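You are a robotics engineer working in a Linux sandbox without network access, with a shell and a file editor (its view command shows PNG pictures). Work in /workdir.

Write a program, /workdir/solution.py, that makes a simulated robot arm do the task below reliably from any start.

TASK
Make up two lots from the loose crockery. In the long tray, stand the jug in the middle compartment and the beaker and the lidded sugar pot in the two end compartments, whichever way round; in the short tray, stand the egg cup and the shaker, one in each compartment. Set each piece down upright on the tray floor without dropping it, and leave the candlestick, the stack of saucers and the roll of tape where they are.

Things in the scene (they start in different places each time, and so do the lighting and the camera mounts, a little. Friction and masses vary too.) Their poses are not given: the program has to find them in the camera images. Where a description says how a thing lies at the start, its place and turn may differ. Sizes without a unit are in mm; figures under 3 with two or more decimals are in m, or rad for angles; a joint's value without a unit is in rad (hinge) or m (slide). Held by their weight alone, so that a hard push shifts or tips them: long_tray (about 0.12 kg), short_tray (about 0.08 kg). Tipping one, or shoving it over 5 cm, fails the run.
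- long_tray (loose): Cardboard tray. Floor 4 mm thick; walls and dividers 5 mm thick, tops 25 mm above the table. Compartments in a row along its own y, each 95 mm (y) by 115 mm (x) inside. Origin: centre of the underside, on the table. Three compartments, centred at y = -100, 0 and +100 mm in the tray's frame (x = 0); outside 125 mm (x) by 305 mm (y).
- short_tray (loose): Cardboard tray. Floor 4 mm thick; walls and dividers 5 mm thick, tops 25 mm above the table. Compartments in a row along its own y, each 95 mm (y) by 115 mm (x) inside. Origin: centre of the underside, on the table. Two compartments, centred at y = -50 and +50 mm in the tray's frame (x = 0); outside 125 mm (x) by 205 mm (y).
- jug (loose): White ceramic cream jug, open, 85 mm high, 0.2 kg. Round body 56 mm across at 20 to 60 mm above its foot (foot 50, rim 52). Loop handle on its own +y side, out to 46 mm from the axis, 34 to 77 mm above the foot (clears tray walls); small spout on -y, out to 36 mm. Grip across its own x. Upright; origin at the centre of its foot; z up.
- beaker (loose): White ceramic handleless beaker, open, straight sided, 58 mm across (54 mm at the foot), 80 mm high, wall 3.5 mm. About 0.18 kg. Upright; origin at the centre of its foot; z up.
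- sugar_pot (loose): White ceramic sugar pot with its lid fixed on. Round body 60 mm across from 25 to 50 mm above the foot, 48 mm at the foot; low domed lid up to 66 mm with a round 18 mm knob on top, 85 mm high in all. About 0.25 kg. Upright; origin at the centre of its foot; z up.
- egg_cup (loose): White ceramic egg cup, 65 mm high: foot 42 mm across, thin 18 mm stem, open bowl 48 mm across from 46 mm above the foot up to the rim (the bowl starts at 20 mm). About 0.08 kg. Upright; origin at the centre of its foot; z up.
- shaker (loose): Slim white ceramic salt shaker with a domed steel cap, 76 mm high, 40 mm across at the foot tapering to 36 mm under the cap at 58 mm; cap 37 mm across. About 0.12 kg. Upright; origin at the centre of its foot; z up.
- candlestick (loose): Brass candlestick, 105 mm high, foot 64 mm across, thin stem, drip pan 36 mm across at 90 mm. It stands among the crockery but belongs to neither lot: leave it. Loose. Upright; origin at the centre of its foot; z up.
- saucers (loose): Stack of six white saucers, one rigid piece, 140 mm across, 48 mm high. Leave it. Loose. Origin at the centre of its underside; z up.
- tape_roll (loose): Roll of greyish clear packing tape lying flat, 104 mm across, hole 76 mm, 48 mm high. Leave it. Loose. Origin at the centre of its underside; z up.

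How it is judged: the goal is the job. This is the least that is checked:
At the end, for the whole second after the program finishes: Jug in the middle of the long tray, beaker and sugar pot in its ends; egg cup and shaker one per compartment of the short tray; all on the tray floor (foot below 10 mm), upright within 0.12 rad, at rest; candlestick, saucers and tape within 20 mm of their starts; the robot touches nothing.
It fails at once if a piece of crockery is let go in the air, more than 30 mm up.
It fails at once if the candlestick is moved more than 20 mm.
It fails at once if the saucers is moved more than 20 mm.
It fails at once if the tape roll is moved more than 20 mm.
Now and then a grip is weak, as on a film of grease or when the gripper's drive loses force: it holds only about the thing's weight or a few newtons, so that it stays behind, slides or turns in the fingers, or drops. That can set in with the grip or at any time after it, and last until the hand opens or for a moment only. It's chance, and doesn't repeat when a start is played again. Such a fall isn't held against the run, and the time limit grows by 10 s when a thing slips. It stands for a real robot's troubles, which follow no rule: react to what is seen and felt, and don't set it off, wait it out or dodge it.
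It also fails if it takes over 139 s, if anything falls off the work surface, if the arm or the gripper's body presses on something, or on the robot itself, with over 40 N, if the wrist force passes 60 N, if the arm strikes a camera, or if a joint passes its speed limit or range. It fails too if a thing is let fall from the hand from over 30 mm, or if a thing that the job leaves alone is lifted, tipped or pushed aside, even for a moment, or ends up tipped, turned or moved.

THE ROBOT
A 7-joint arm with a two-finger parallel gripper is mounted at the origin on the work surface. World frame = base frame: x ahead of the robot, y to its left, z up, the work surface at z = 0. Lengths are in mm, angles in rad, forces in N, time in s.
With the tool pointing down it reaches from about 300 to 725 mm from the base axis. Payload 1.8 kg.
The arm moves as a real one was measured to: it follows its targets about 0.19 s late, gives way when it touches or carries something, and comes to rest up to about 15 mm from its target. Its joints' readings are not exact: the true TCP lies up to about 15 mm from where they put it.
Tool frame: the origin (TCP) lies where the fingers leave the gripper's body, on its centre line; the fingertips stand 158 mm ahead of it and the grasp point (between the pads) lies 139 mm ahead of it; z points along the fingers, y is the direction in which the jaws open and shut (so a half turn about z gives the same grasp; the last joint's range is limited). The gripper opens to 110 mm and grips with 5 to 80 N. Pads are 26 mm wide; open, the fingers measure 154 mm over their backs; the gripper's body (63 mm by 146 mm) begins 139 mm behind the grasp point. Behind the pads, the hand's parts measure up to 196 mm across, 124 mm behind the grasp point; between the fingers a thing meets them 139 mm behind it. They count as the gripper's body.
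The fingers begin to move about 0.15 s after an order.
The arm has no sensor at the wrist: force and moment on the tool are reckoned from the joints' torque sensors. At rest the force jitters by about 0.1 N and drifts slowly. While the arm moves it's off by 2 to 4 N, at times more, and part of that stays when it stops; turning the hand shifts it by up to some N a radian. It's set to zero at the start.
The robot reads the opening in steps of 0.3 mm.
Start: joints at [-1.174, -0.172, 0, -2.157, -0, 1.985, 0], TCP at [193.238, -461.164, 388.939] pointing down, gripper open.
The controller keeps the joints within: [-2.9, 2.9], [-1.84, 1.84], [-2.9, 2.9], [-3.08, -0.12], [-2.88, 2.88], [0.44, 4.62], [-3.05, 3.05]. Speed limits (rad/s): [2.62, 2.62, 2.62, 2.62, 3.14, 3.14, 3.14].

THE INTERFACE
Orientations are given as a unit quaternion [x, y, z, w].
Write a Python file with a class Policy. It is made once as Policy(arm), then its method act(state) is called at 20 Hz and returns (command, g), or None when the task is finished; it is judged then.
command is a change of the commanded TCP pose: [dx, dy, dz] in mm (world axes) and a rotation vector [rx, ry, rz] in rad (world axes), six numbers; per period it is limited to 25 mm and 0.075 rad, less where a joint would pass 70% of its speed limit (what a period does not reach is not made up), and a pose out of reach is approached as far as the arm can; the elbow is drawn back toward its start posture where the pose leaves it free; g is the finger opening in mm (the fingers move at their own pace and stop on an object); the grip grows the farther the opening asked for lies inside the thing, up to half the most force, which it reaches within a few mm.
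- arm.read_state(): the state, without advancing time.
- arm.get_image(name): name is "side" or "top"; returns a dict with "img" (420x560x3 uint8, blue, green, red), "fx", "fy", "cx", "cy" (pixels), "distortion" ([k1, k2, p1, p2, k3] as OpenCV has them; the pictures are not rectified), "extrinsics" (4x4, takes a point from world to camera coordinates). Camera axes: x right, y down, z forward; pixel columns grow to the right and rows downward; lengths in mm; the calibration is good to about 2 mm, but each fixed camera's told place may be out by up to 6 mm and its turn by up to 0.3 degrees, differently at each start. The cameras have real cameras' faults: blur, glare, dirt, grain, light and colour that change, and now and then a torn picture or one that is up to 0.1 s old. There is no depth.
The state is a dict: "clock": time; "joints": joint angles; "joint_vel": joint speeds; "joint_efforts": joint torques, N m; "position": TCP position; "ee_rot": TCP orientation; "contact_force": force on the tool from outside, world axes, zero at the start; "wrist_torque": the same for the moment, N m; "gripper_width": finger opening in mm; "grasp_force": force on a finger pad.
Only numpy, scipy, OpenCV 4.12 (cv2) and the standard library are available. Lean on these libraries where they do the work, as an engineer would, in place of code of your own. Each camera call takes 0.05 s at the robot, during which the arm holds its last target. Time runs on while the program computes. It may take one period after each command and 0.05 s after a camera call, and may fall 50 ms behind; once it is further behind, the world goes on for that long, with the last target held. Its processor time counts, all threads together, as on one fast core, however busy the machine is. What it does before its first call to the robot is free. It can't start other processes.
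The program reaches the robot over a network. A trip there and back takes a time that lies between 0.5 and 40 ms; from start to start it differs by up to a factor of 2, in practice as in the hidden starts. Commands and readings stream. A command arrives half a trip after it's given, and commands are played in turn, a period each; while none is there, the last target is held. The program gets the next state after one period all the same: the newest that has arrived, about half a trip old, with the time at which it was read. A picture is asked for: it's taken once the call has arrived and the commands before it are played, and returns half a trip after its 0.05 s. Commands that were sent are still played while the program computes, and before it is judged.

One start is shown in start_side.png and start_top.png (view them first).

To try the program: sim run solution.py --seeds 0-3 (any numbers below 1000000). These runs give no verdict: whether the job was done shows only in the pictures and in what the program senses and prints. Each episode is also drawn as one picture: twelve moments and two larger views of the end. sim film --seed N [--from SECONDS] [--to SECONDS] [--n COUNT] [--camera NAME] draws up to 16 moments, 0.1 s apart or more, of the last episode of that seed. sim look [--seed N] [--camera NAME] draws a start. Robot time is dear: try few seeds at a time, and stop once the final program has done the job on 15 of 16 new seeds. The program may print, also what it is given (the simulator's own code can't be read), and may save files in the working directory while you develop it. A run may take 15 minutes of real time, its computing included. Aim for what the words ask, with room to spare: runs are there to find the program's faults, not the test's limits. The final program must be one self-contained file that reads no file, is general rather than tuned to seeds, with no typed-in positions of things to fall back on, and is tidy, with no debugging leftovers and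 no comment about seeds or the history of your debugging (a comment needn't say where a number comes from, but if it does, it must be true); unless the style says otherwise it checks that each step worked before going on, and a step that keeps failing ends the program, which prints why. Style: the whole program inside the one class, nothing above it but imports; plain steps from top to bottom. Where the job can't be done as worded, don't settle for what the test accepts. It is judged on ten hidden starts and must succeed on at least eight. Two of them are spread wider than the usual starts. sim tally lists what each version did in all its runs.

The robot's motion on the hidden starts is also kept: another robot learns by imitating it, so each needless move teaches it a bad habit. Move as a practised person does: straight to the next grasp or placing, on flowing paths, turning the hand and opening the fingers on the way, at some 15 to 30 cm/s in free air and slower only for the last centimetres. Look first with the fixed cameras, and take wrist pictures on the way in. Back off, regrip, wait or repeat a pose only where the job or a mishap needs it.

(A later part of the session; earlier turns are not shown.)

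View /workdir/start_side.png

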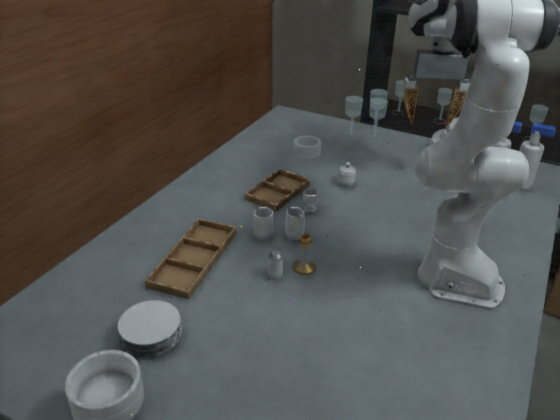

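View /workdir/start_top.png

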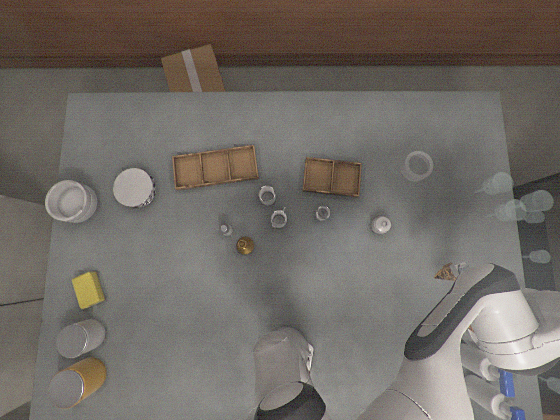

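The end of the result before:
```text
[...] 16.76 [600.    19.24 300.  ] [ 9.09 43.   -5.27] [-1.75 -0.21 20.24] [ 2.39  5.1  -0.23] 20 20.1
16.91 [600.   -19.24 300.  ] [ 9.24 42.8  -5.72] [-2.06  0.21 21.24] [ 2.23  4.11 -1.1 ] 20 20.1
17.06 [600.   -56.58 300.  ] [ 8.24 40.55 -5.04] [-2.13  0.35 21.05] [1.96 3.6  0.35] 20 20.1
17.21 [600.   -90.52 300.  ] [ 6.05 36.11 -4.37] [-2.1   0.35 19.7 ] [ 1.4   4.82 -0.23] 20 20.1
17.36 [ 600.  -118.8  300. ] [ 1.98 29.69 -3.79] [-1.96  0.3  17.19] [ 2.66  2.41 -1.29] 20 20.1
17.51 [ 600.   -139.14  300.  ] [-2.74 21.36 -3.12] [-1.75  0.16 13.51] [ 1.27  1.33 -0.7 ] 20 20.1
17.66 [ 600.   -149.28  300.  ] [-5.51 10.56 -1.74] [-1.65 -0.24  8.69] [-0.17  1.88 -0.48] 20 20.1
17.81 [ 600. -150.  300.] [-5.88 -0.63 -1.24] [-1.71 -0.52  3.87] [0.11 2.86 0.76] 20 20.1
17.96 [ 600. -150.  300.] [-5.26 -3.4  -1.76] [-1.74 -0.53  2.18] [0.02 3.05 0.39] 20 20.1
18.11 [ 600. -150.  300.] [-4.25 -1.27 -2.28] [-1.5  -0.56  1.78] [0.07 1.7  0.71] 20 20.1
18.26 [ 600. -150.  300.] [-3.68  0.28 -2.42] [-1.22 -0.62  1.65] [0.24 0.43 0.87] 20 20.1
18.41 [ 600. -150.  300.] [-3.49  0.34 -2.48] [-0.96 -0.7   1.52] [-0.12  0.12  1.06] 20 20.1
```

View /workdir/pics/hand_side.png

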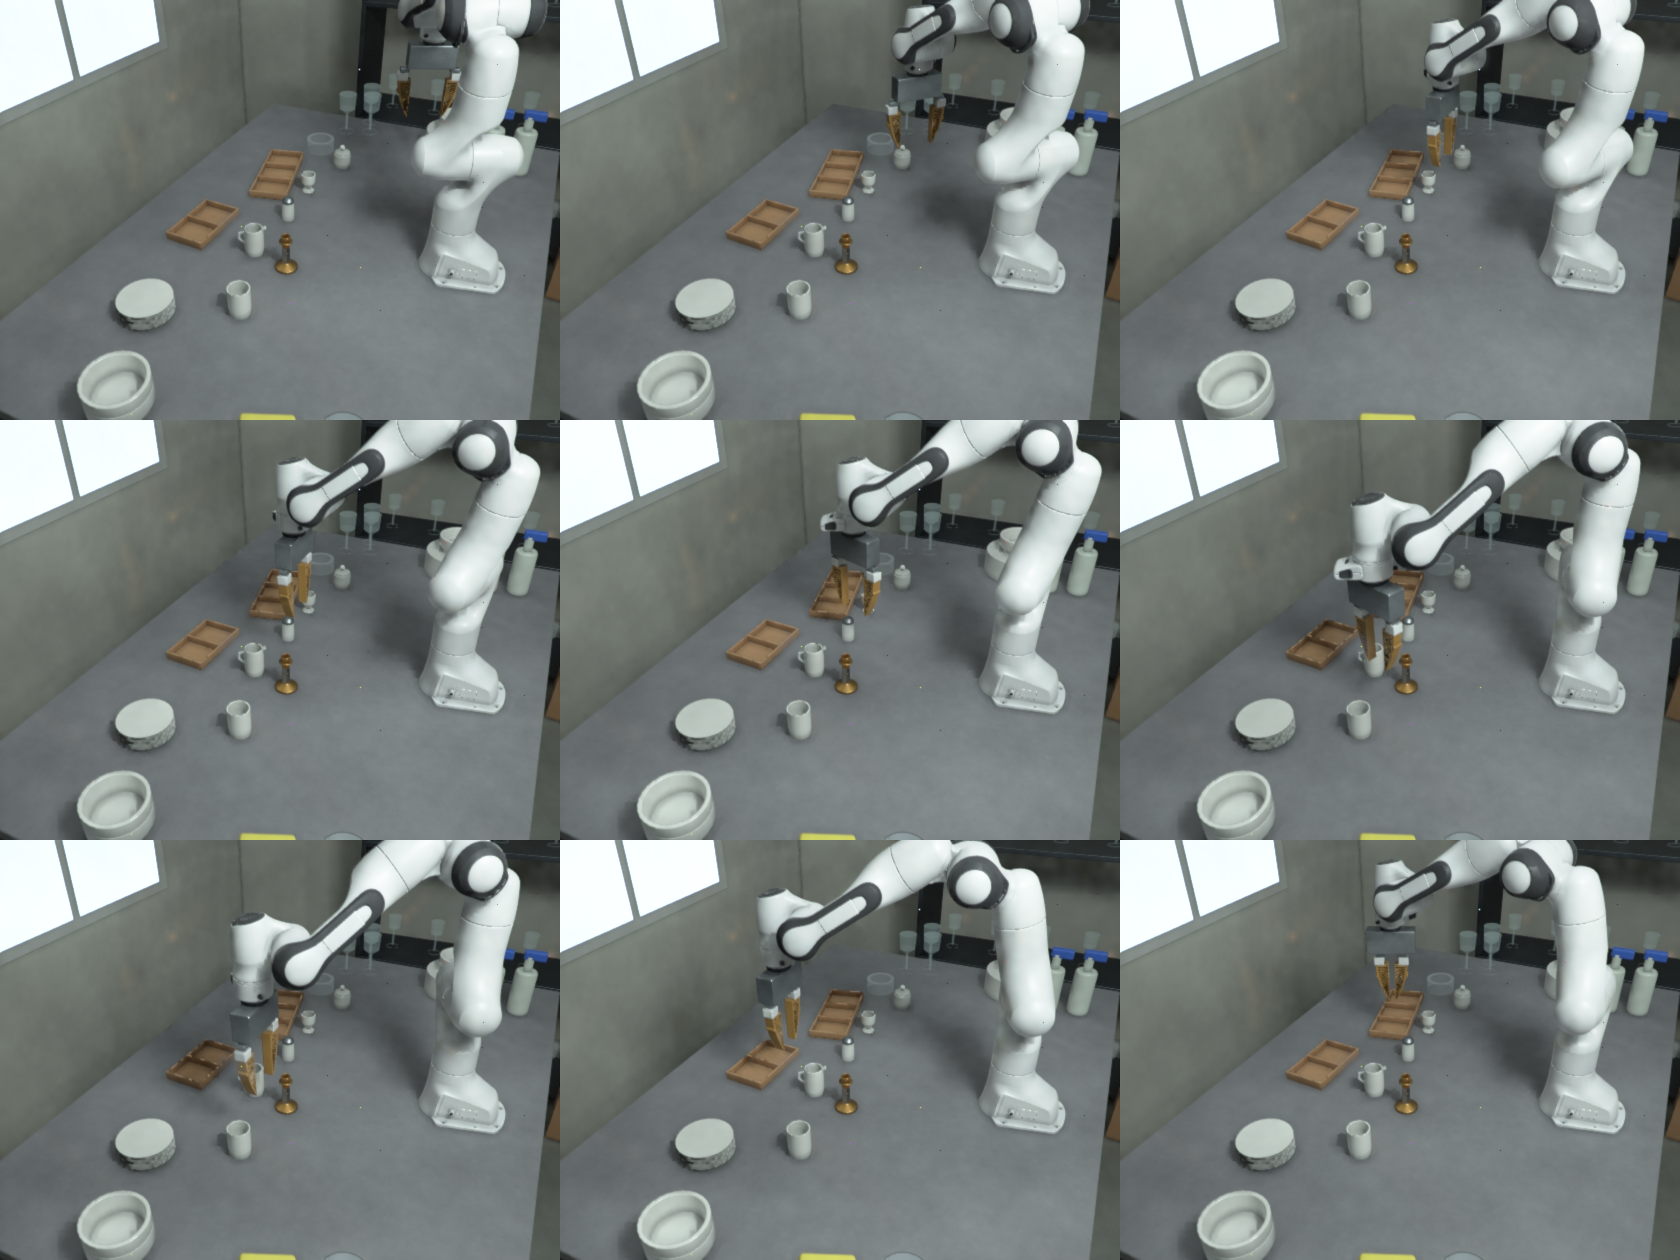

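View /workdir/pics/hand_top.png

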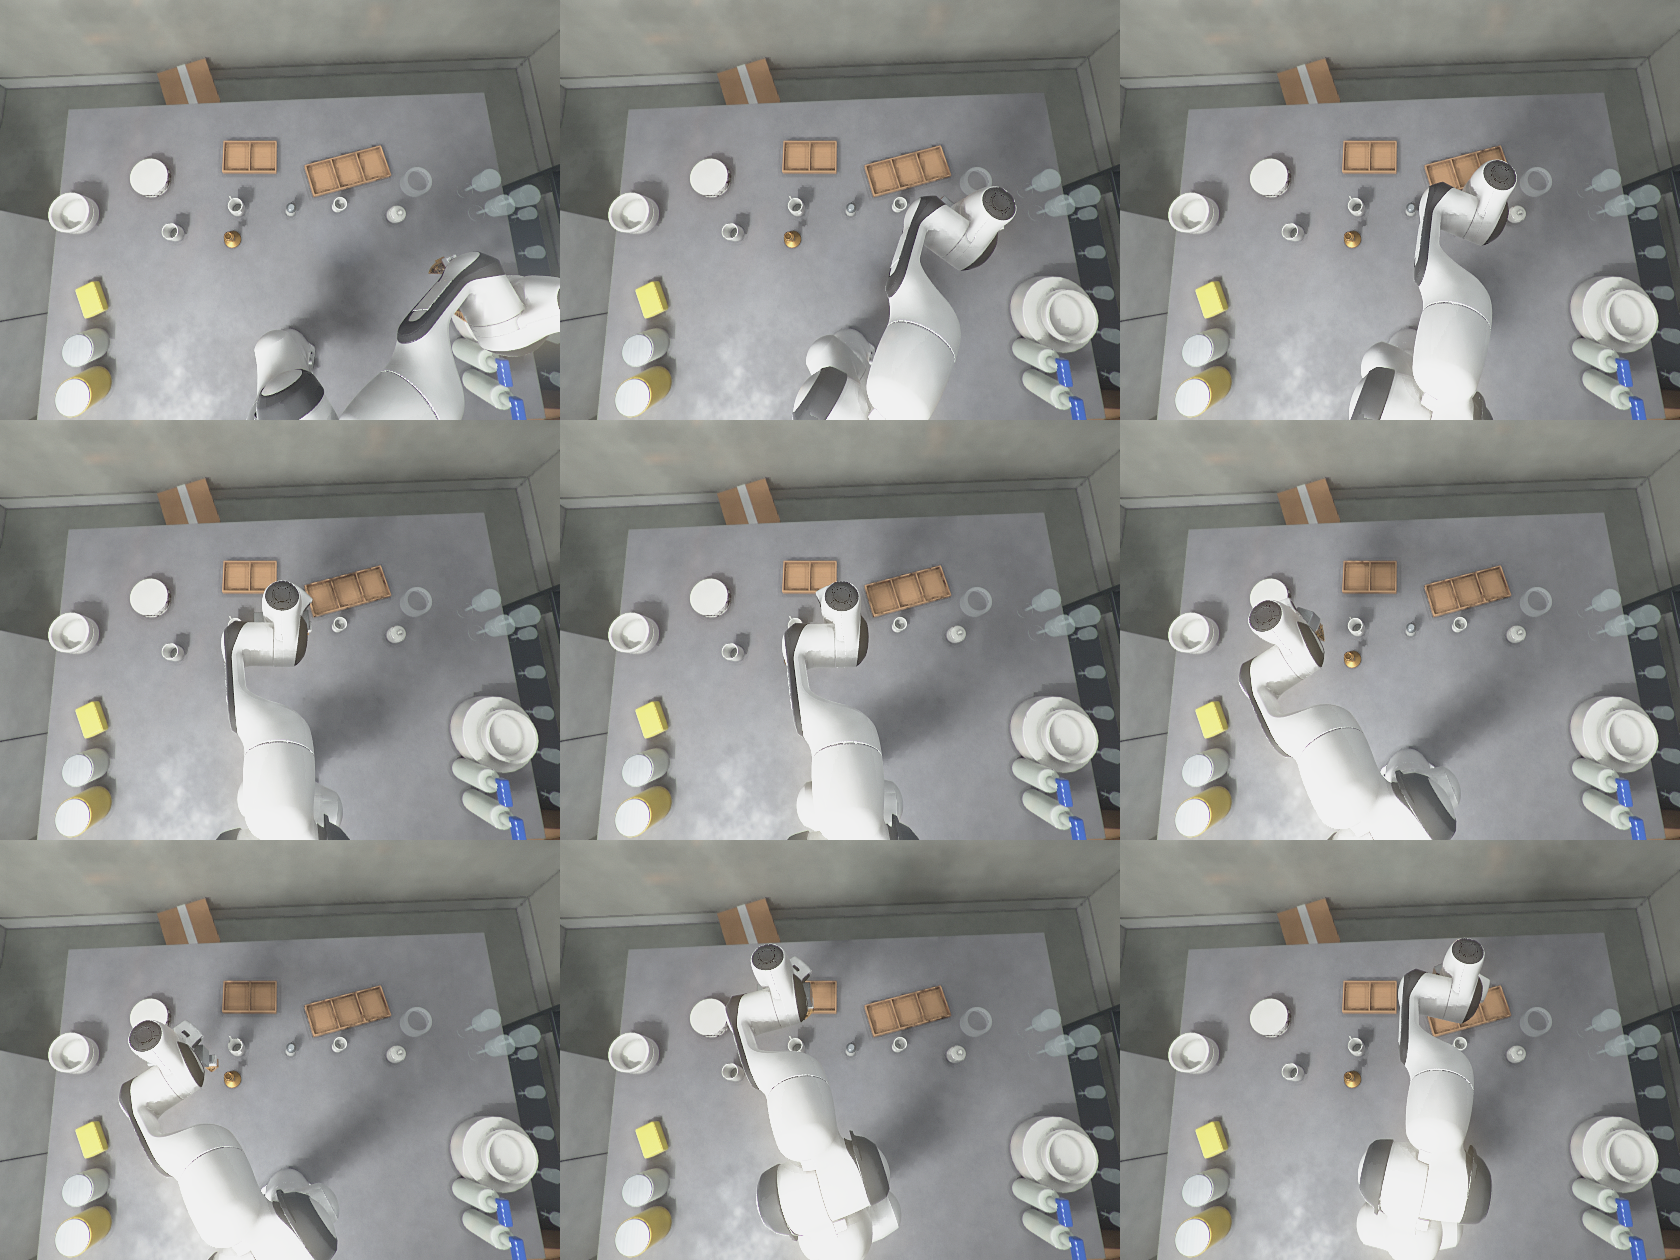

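```bash
cd /workdir; cat > lib.py <<'E'
import pickle,cv2,numpy as np,glob
from scipy.spatial.transform import Rotation as R
np.set_printoptions(precision=2,suppress=True,linewidth=200)
def proj(c,P):
    E=c['extrinsics']; K=np.array([[c['fx'],0,c['cx']],[0,c['fy'],c['cy']],[0,0,1]])
    return cv2.projectPoints(np.asarray(P,float).reshape(-1,3),cv2.Rodrigues(E[:3,:3])[0],E[:3,3],K,c['distortion'])[0][:,0]
def fk(q):
    a=[0,0,0,82.5,-82.5,0,88];d=[333,0,316,0,384,0,0];al=np.pi/2*np.array([0,-1,1,1,-1,1,1])
    T=np.eye(4);Ts=[]
    for i in range(7):
        ca,sa,c,s=np.cos(al[i]),np.sin(al[i]),np.cos(q[i]),np.sin(q[i])
        T=T@np.array([[c,-s,0,a[i]],[s*ca,c*ca,-sa,-sa*d[i]],[s*sa,c*sa,ca,ca*d[i]],[0,0,0,1]]);Ts.append(T)
    return Ts
E
cat > v3.py <<'E'
from lib import *
log,pics=pickle.load(open('hand/h00.pkl','rb'))
A=[];B=[]
for p in pics:
    st=p['side_st']; T=fk(st['joints'])[-1]; Rm=R.from_quat(st['ee_rot']).as_matrix()
    print(st['joints'],T[:3,:3].T@(st['position']-T[:3,3]),R.from_matrix(T[:3,:3].T@Rm).as_rotvec(), p['st0']['clock'],st['clock'],p['top_st']['clock'])
    w=st['gripper_width']/2
    pts=np.array([[0,0,0],[0,w,158],[0,-w,158],[0,w,139],[0,-w,139]]+[[x,y,0] for x in(-31.5,31.5) for y in (-73,73)])@Rm.T+st['position']
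    uv=proj(p['side'],pts); c=proj(p['side'],st['position']+Rm[:,2]*40)[0].astype(int)
    k=6;im=cv2.copyMakeBorder(p['side']['img'],100,100,100,100,0)[c[1]+100-55:c[1]+100+55,c[0]+100-45:c[0]+100+45]
    im=cv2.resize(cv2.convertScaleAbs(im,alpha=1.5),None,fx=k,fy=k,interpolation=cv2.INTER_CUBIC)
    for u in uv: cv2.circle(im,tuple(((u-c+[45.5,55.5])*k).astype(int)),2,(0,0,255),-1)
    A.append(im)
    pts=np.array([T[:3,3]-T[:3,2]*z for z in (0,40,80,120)])
    uv=proj(p['top'],pts); c=uv[2].astype(int)
    im=cv2.copyMakeBorder(p['top']['img'],100,100,100,200,0)[c[1]+100-40:c[1]+100+40,c[0]+100-40:c[0]+100+40]
    im=cv2.resize(im,None,fx=k,fy=k,interpolation=cv2.INTER_CUBIC)
    for u in uv: cv2.circle(im,tuple(((u-c+[40.5,40.5])*k).astype(int)),2,(0,0,255),-1)
    B.append(im)
cv2.imwrite('pics/a.png',np.vstack([np.hstack(A[i*3:i*3+3]) for i in range(3)]))
cv2.imwrite('pics/b.png',np.vstack([np.hstack(B[i*3:i*3+3]) for i in range(3)]))
E
python3 v3.py
```

View /workdir/pics/a.png

View /workdir/pics/b.png

```text
[-1.17 -0.17  0.   -2.16  0.    1.98  0.  ] [  0.   -0.  190.5] [ 0.  0. -0.] 0.0 0.05 0.1083
[-0.86 -0.16  0.18 -2.32  0.03  2.15  0.1 ] [  0.   -0.  190.5] [ 0.  0. -0.] 2.2083 2.2583 2.3167
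[-0.58 -0.11  0.16 -2.33  0.03  2.2  -0.42] [  0.   -0.  190.5] [ 0.  0. -0.] 4.2667 4.3167 4.375
[-0.25 -0.22  0.24 -2.44  0.07  2.2  -0.07] [  0.   -0.  190.5] [ 0.  0. -0.] 6.175 6.225 6.275
[-0.03 -0.22  0.03 -2.44  0.02  2.2  -1.19] [  0.   -0.  190.5] [ 0.  0. -0.] 8.825 8.8833 8.9333
[ 0.34 -0.06  0.23 -2.27  0.03  2.21 -0.66] [  0.   -0.  190.5] [0. 0. 0.] 11.1833 11.2417 11.2917
[ 0.46 -0.06  0.12 -2.27  0.03  2.21  0.55] [ -0.   -0.  190.5] [ 0. -0. -0.] 13.8417 13.9 13.95
[ 0.3   0.24 -0.06 -1.88  0.01  2.14  0.25] [ -0.   -0.  190.5] [ 0. -0.  0.] 15.85 15.9 15.9583
[-0.07  0.25 -0.19 -1.89  0.05  2.14  0.91] [ -0.   -0.  190.5] [ 0. -0.  0.] 18.5083 18.5583 18.6167
```

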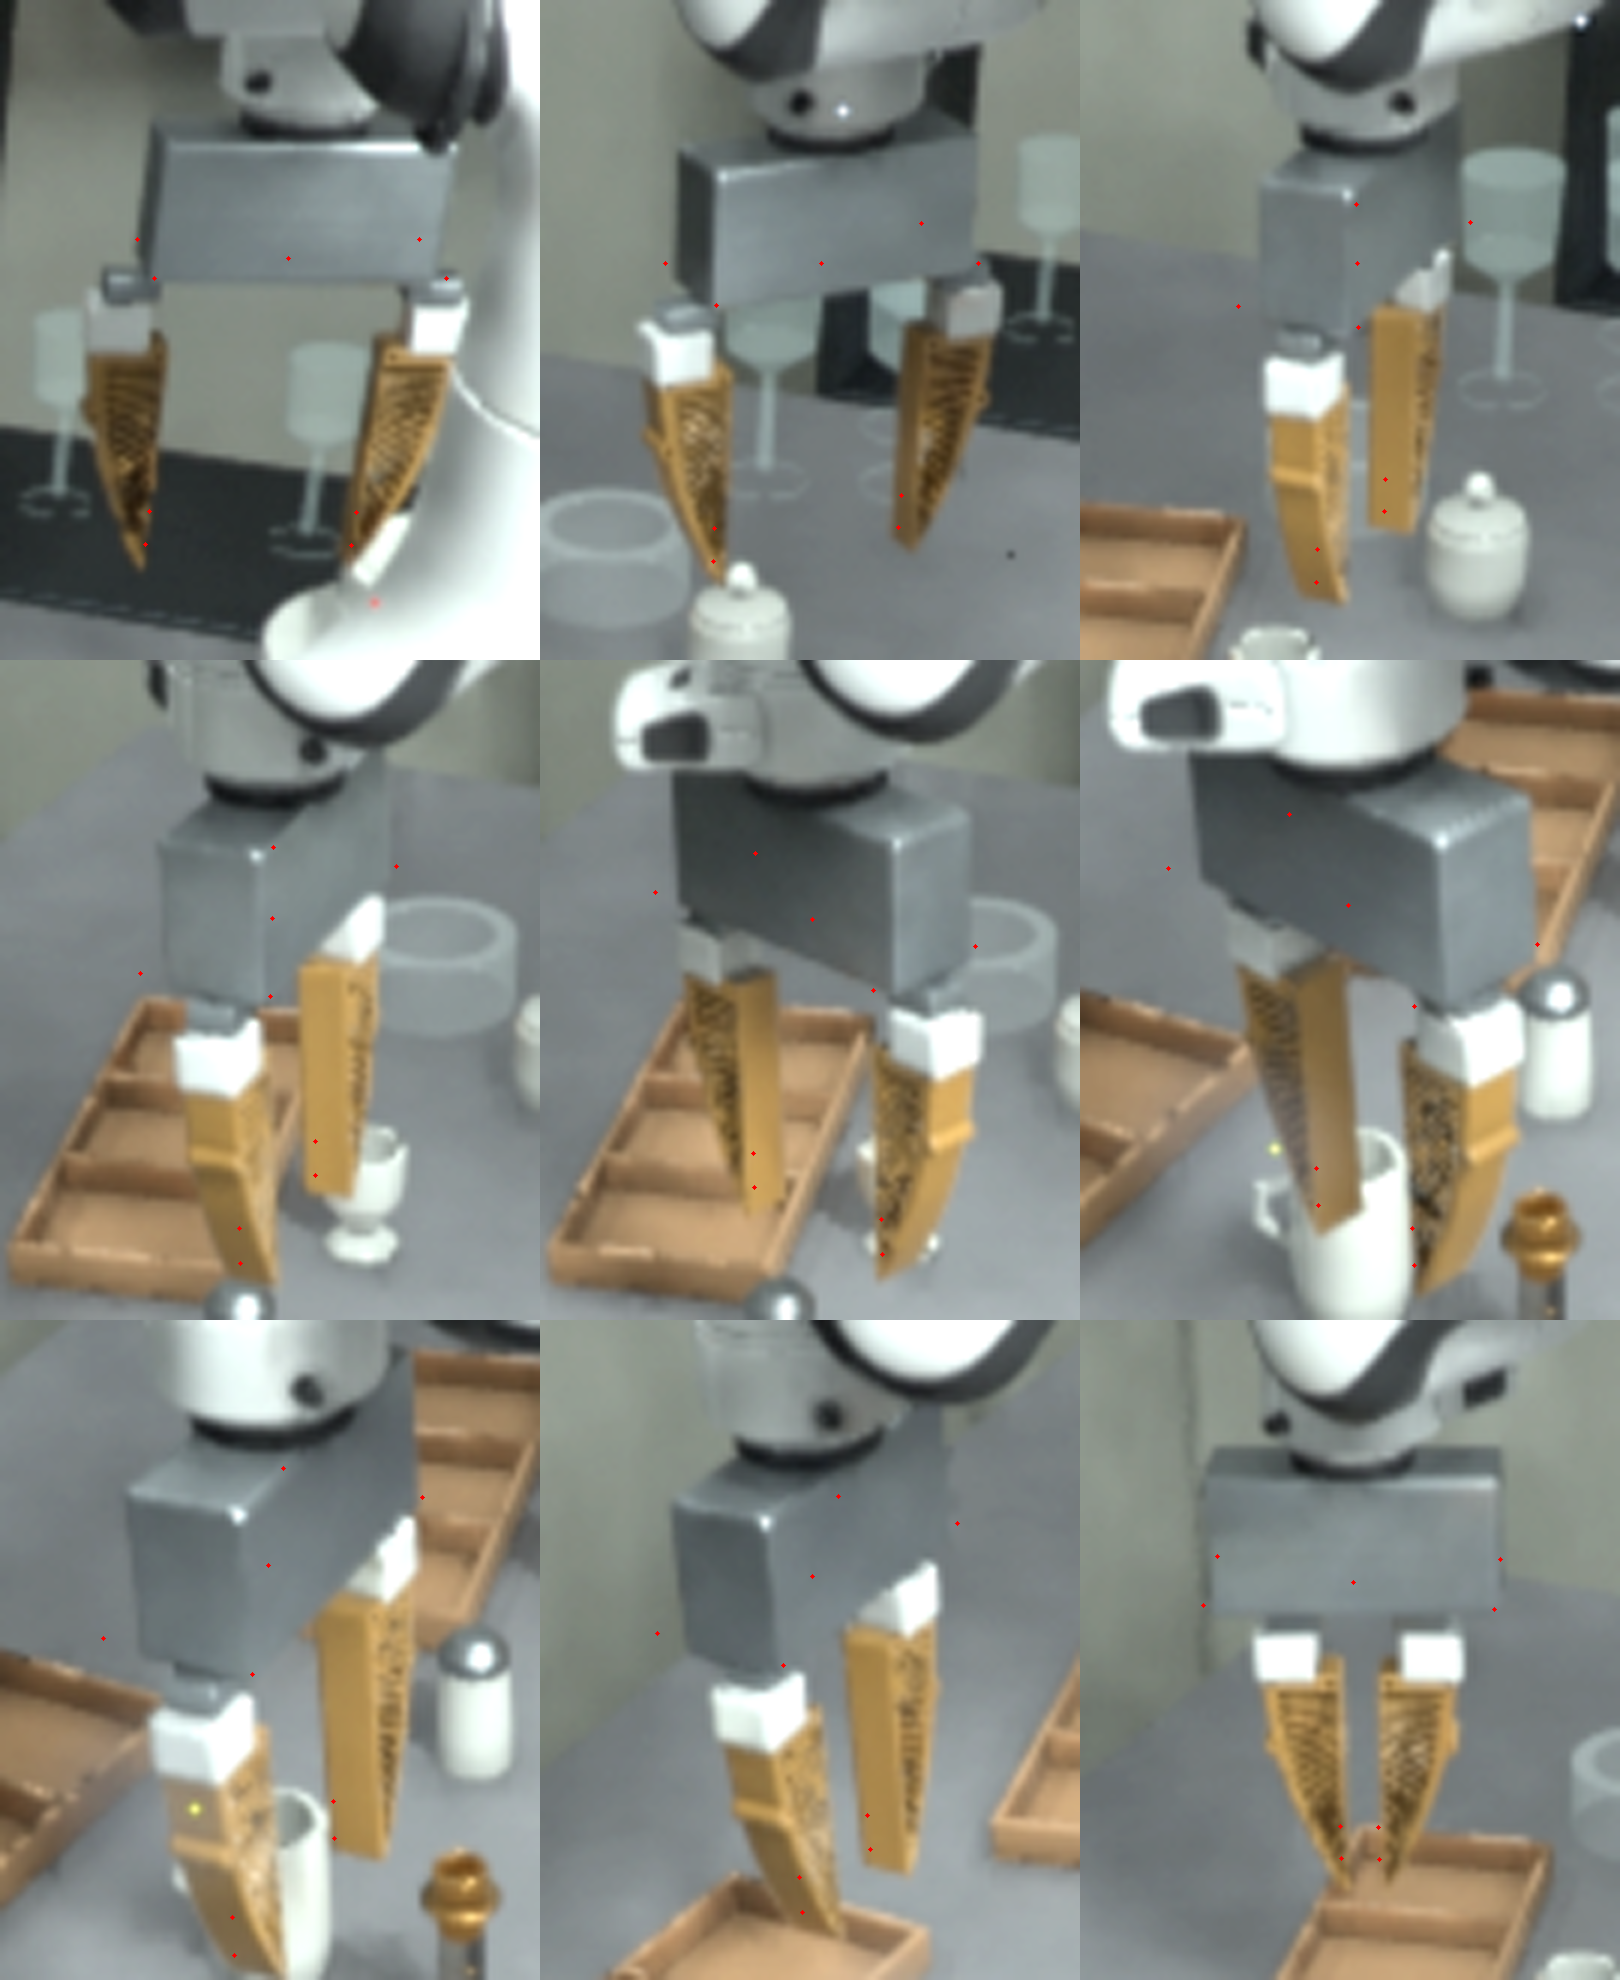

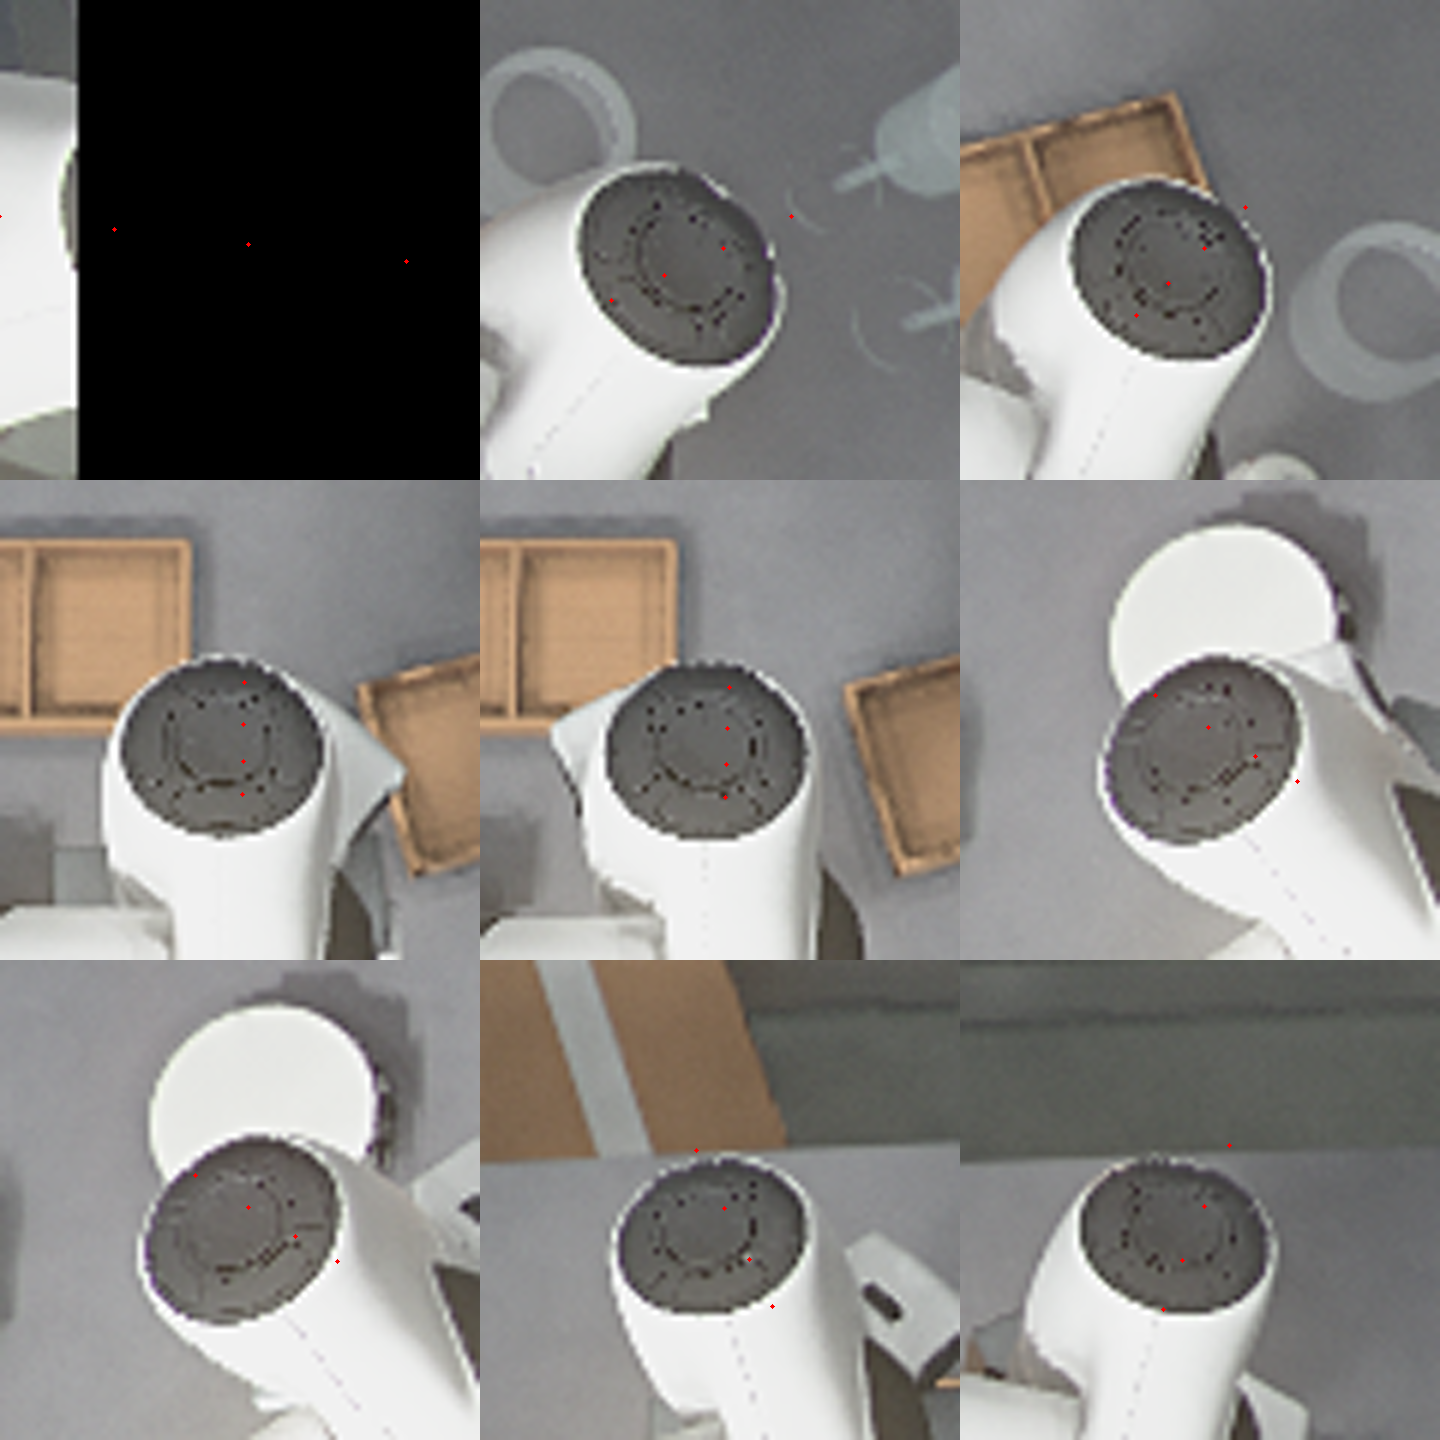

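```bash
cd /workdir; cat > v4.py <<'E'
from lib import *
fs=sorted(glob.glob('data/c*.pkl'))
rows=[]
for i in (5,6,9,11):
    d=pickle.load(open(fs[i],'rb'))
    def nrm(a): return np.clip(a*110/np.median(a),0,255).astype(np.uint8)
    a=nrm(np.median([x['img'] for x in d['side'][:3]],0)[130:330,190:390])
    b=nrm(np.median([x['img'] for x in d['top'][:3]],0)[160:280,170:410])
    rows.append(np.hstack([cv2.resize(a,(600,600),interpolation=cv2.INTER_CUBIC),cv2.resize(b,(1200,600),interpolation=cv2.INTER_CUBIC)]))
cv2.imwrite('pics/a.png',np.vstack(rows[:2]));cv2.imwrite('pics/b.png',np.vstack(rows[2:]))
for f in fs:
    d=pickle.load(open(f,'rb'))
    for n in('side','top'):
        I=np.array([x['img'] for x in d[n]],float); m=np.median(I,0)
        print(n,I.mean((1,2,3)),np.abs(I-m).mean((1,2,3)),end=' ')
    print()
E
python3 v4.py
```

View /workdir/pics/a.png

View /workdir/pics/b.png

```text
side [118.69 118.69 118.69 118.69 118.69] [0.15 0.15 0.15 0.15 0.15] top [111.77 111.77 111.76 111.77 111.77] [0.75 0.75 0.75 0.75 0.75] 
side [120.55 121.38 122.17 121.97 122.2 ] [3.11 2.1  0.71 1.37 0.97] top [145.3  145.3  145.29 145.3  145.3 ] [0.75 0.76 0.76 0.76 0.76] 
side [79.53 79.55 79.54 79.55 79.53] [0.35 0.35 0.35 0.35 0.35] top [107.61 107.6  107.6  107.59 107.59] [1.33 1.32 1.31 1.32 1.34] 
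side [113.63 113.67 113.77 113.8  113.8 ] [0.3  0.23 0.16 0.21 0.19] top [106.92 106.93 107.02 107.19 107.23] [4.59 4.67 4.49 4.68 4.9 ] 
side [162.58 162.52 162.3  162.32 162.24] [0.8  0.74 0.7  0.73 0.74] top [141.87 141.87 141.86 141.86 141.87] [0.67 0.67 0.67 0.67 0.67] 
side [76.79 77.54 77.82 77.19 76.45] [2.19 2.14 2.18 2.06 2.28] top [109.7  109.99 109.87 110.07 109.93] [2.75 0.83 1.49 1.98 3.82] 
side [128.59 130.2  132.95 133.46 131.06] [6.04 4.9  4.37 5.21 5.15] top [114.65 114.31 114.46 114.32 114.25] [5.97 5.59 5.7  5.73 6.23] 
side [135.51 136.56 137.24 136.74 135.66] [2.2  1.78 1.86 1.82 2.08] top [108.29 108.27 108.28 108.25 108.23] [0.84 0.76 0.78 0.78 0.91] 
side [116.89 116.89 116.92 116.87 116.91] [0.34 0.34 0.34 0.34 0.34] top [98.81 98.74 98.76 98.27 97.92] [2.23 3.05 1.74 4.04 5.6 ] 
side [111.83 111.45 111.53 111.96 111.76] [1.11 0.84 0.34 0.66 0.42] top [159.73 159.67 159.92 159.8  159.77] [7.63 7.61 7.61 7.62 7.6 ] 
side [87.8  88.58 91.27 90.08 92.33] [6.64 3.43 2.29 0.8  4.71] top [117.98 118.   117.96 117.98 117.99] [1.45 1.45 1.45 1.45 1.46] 
side [113.93 121.45 128.76 126.99 128.99] [25.37 17.03  5.53 10.82  7.9 ] top [182.55 183.33 181.62 181.27 182.74] [ 6.93 10.4   5.15 14.78 19.04]
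```

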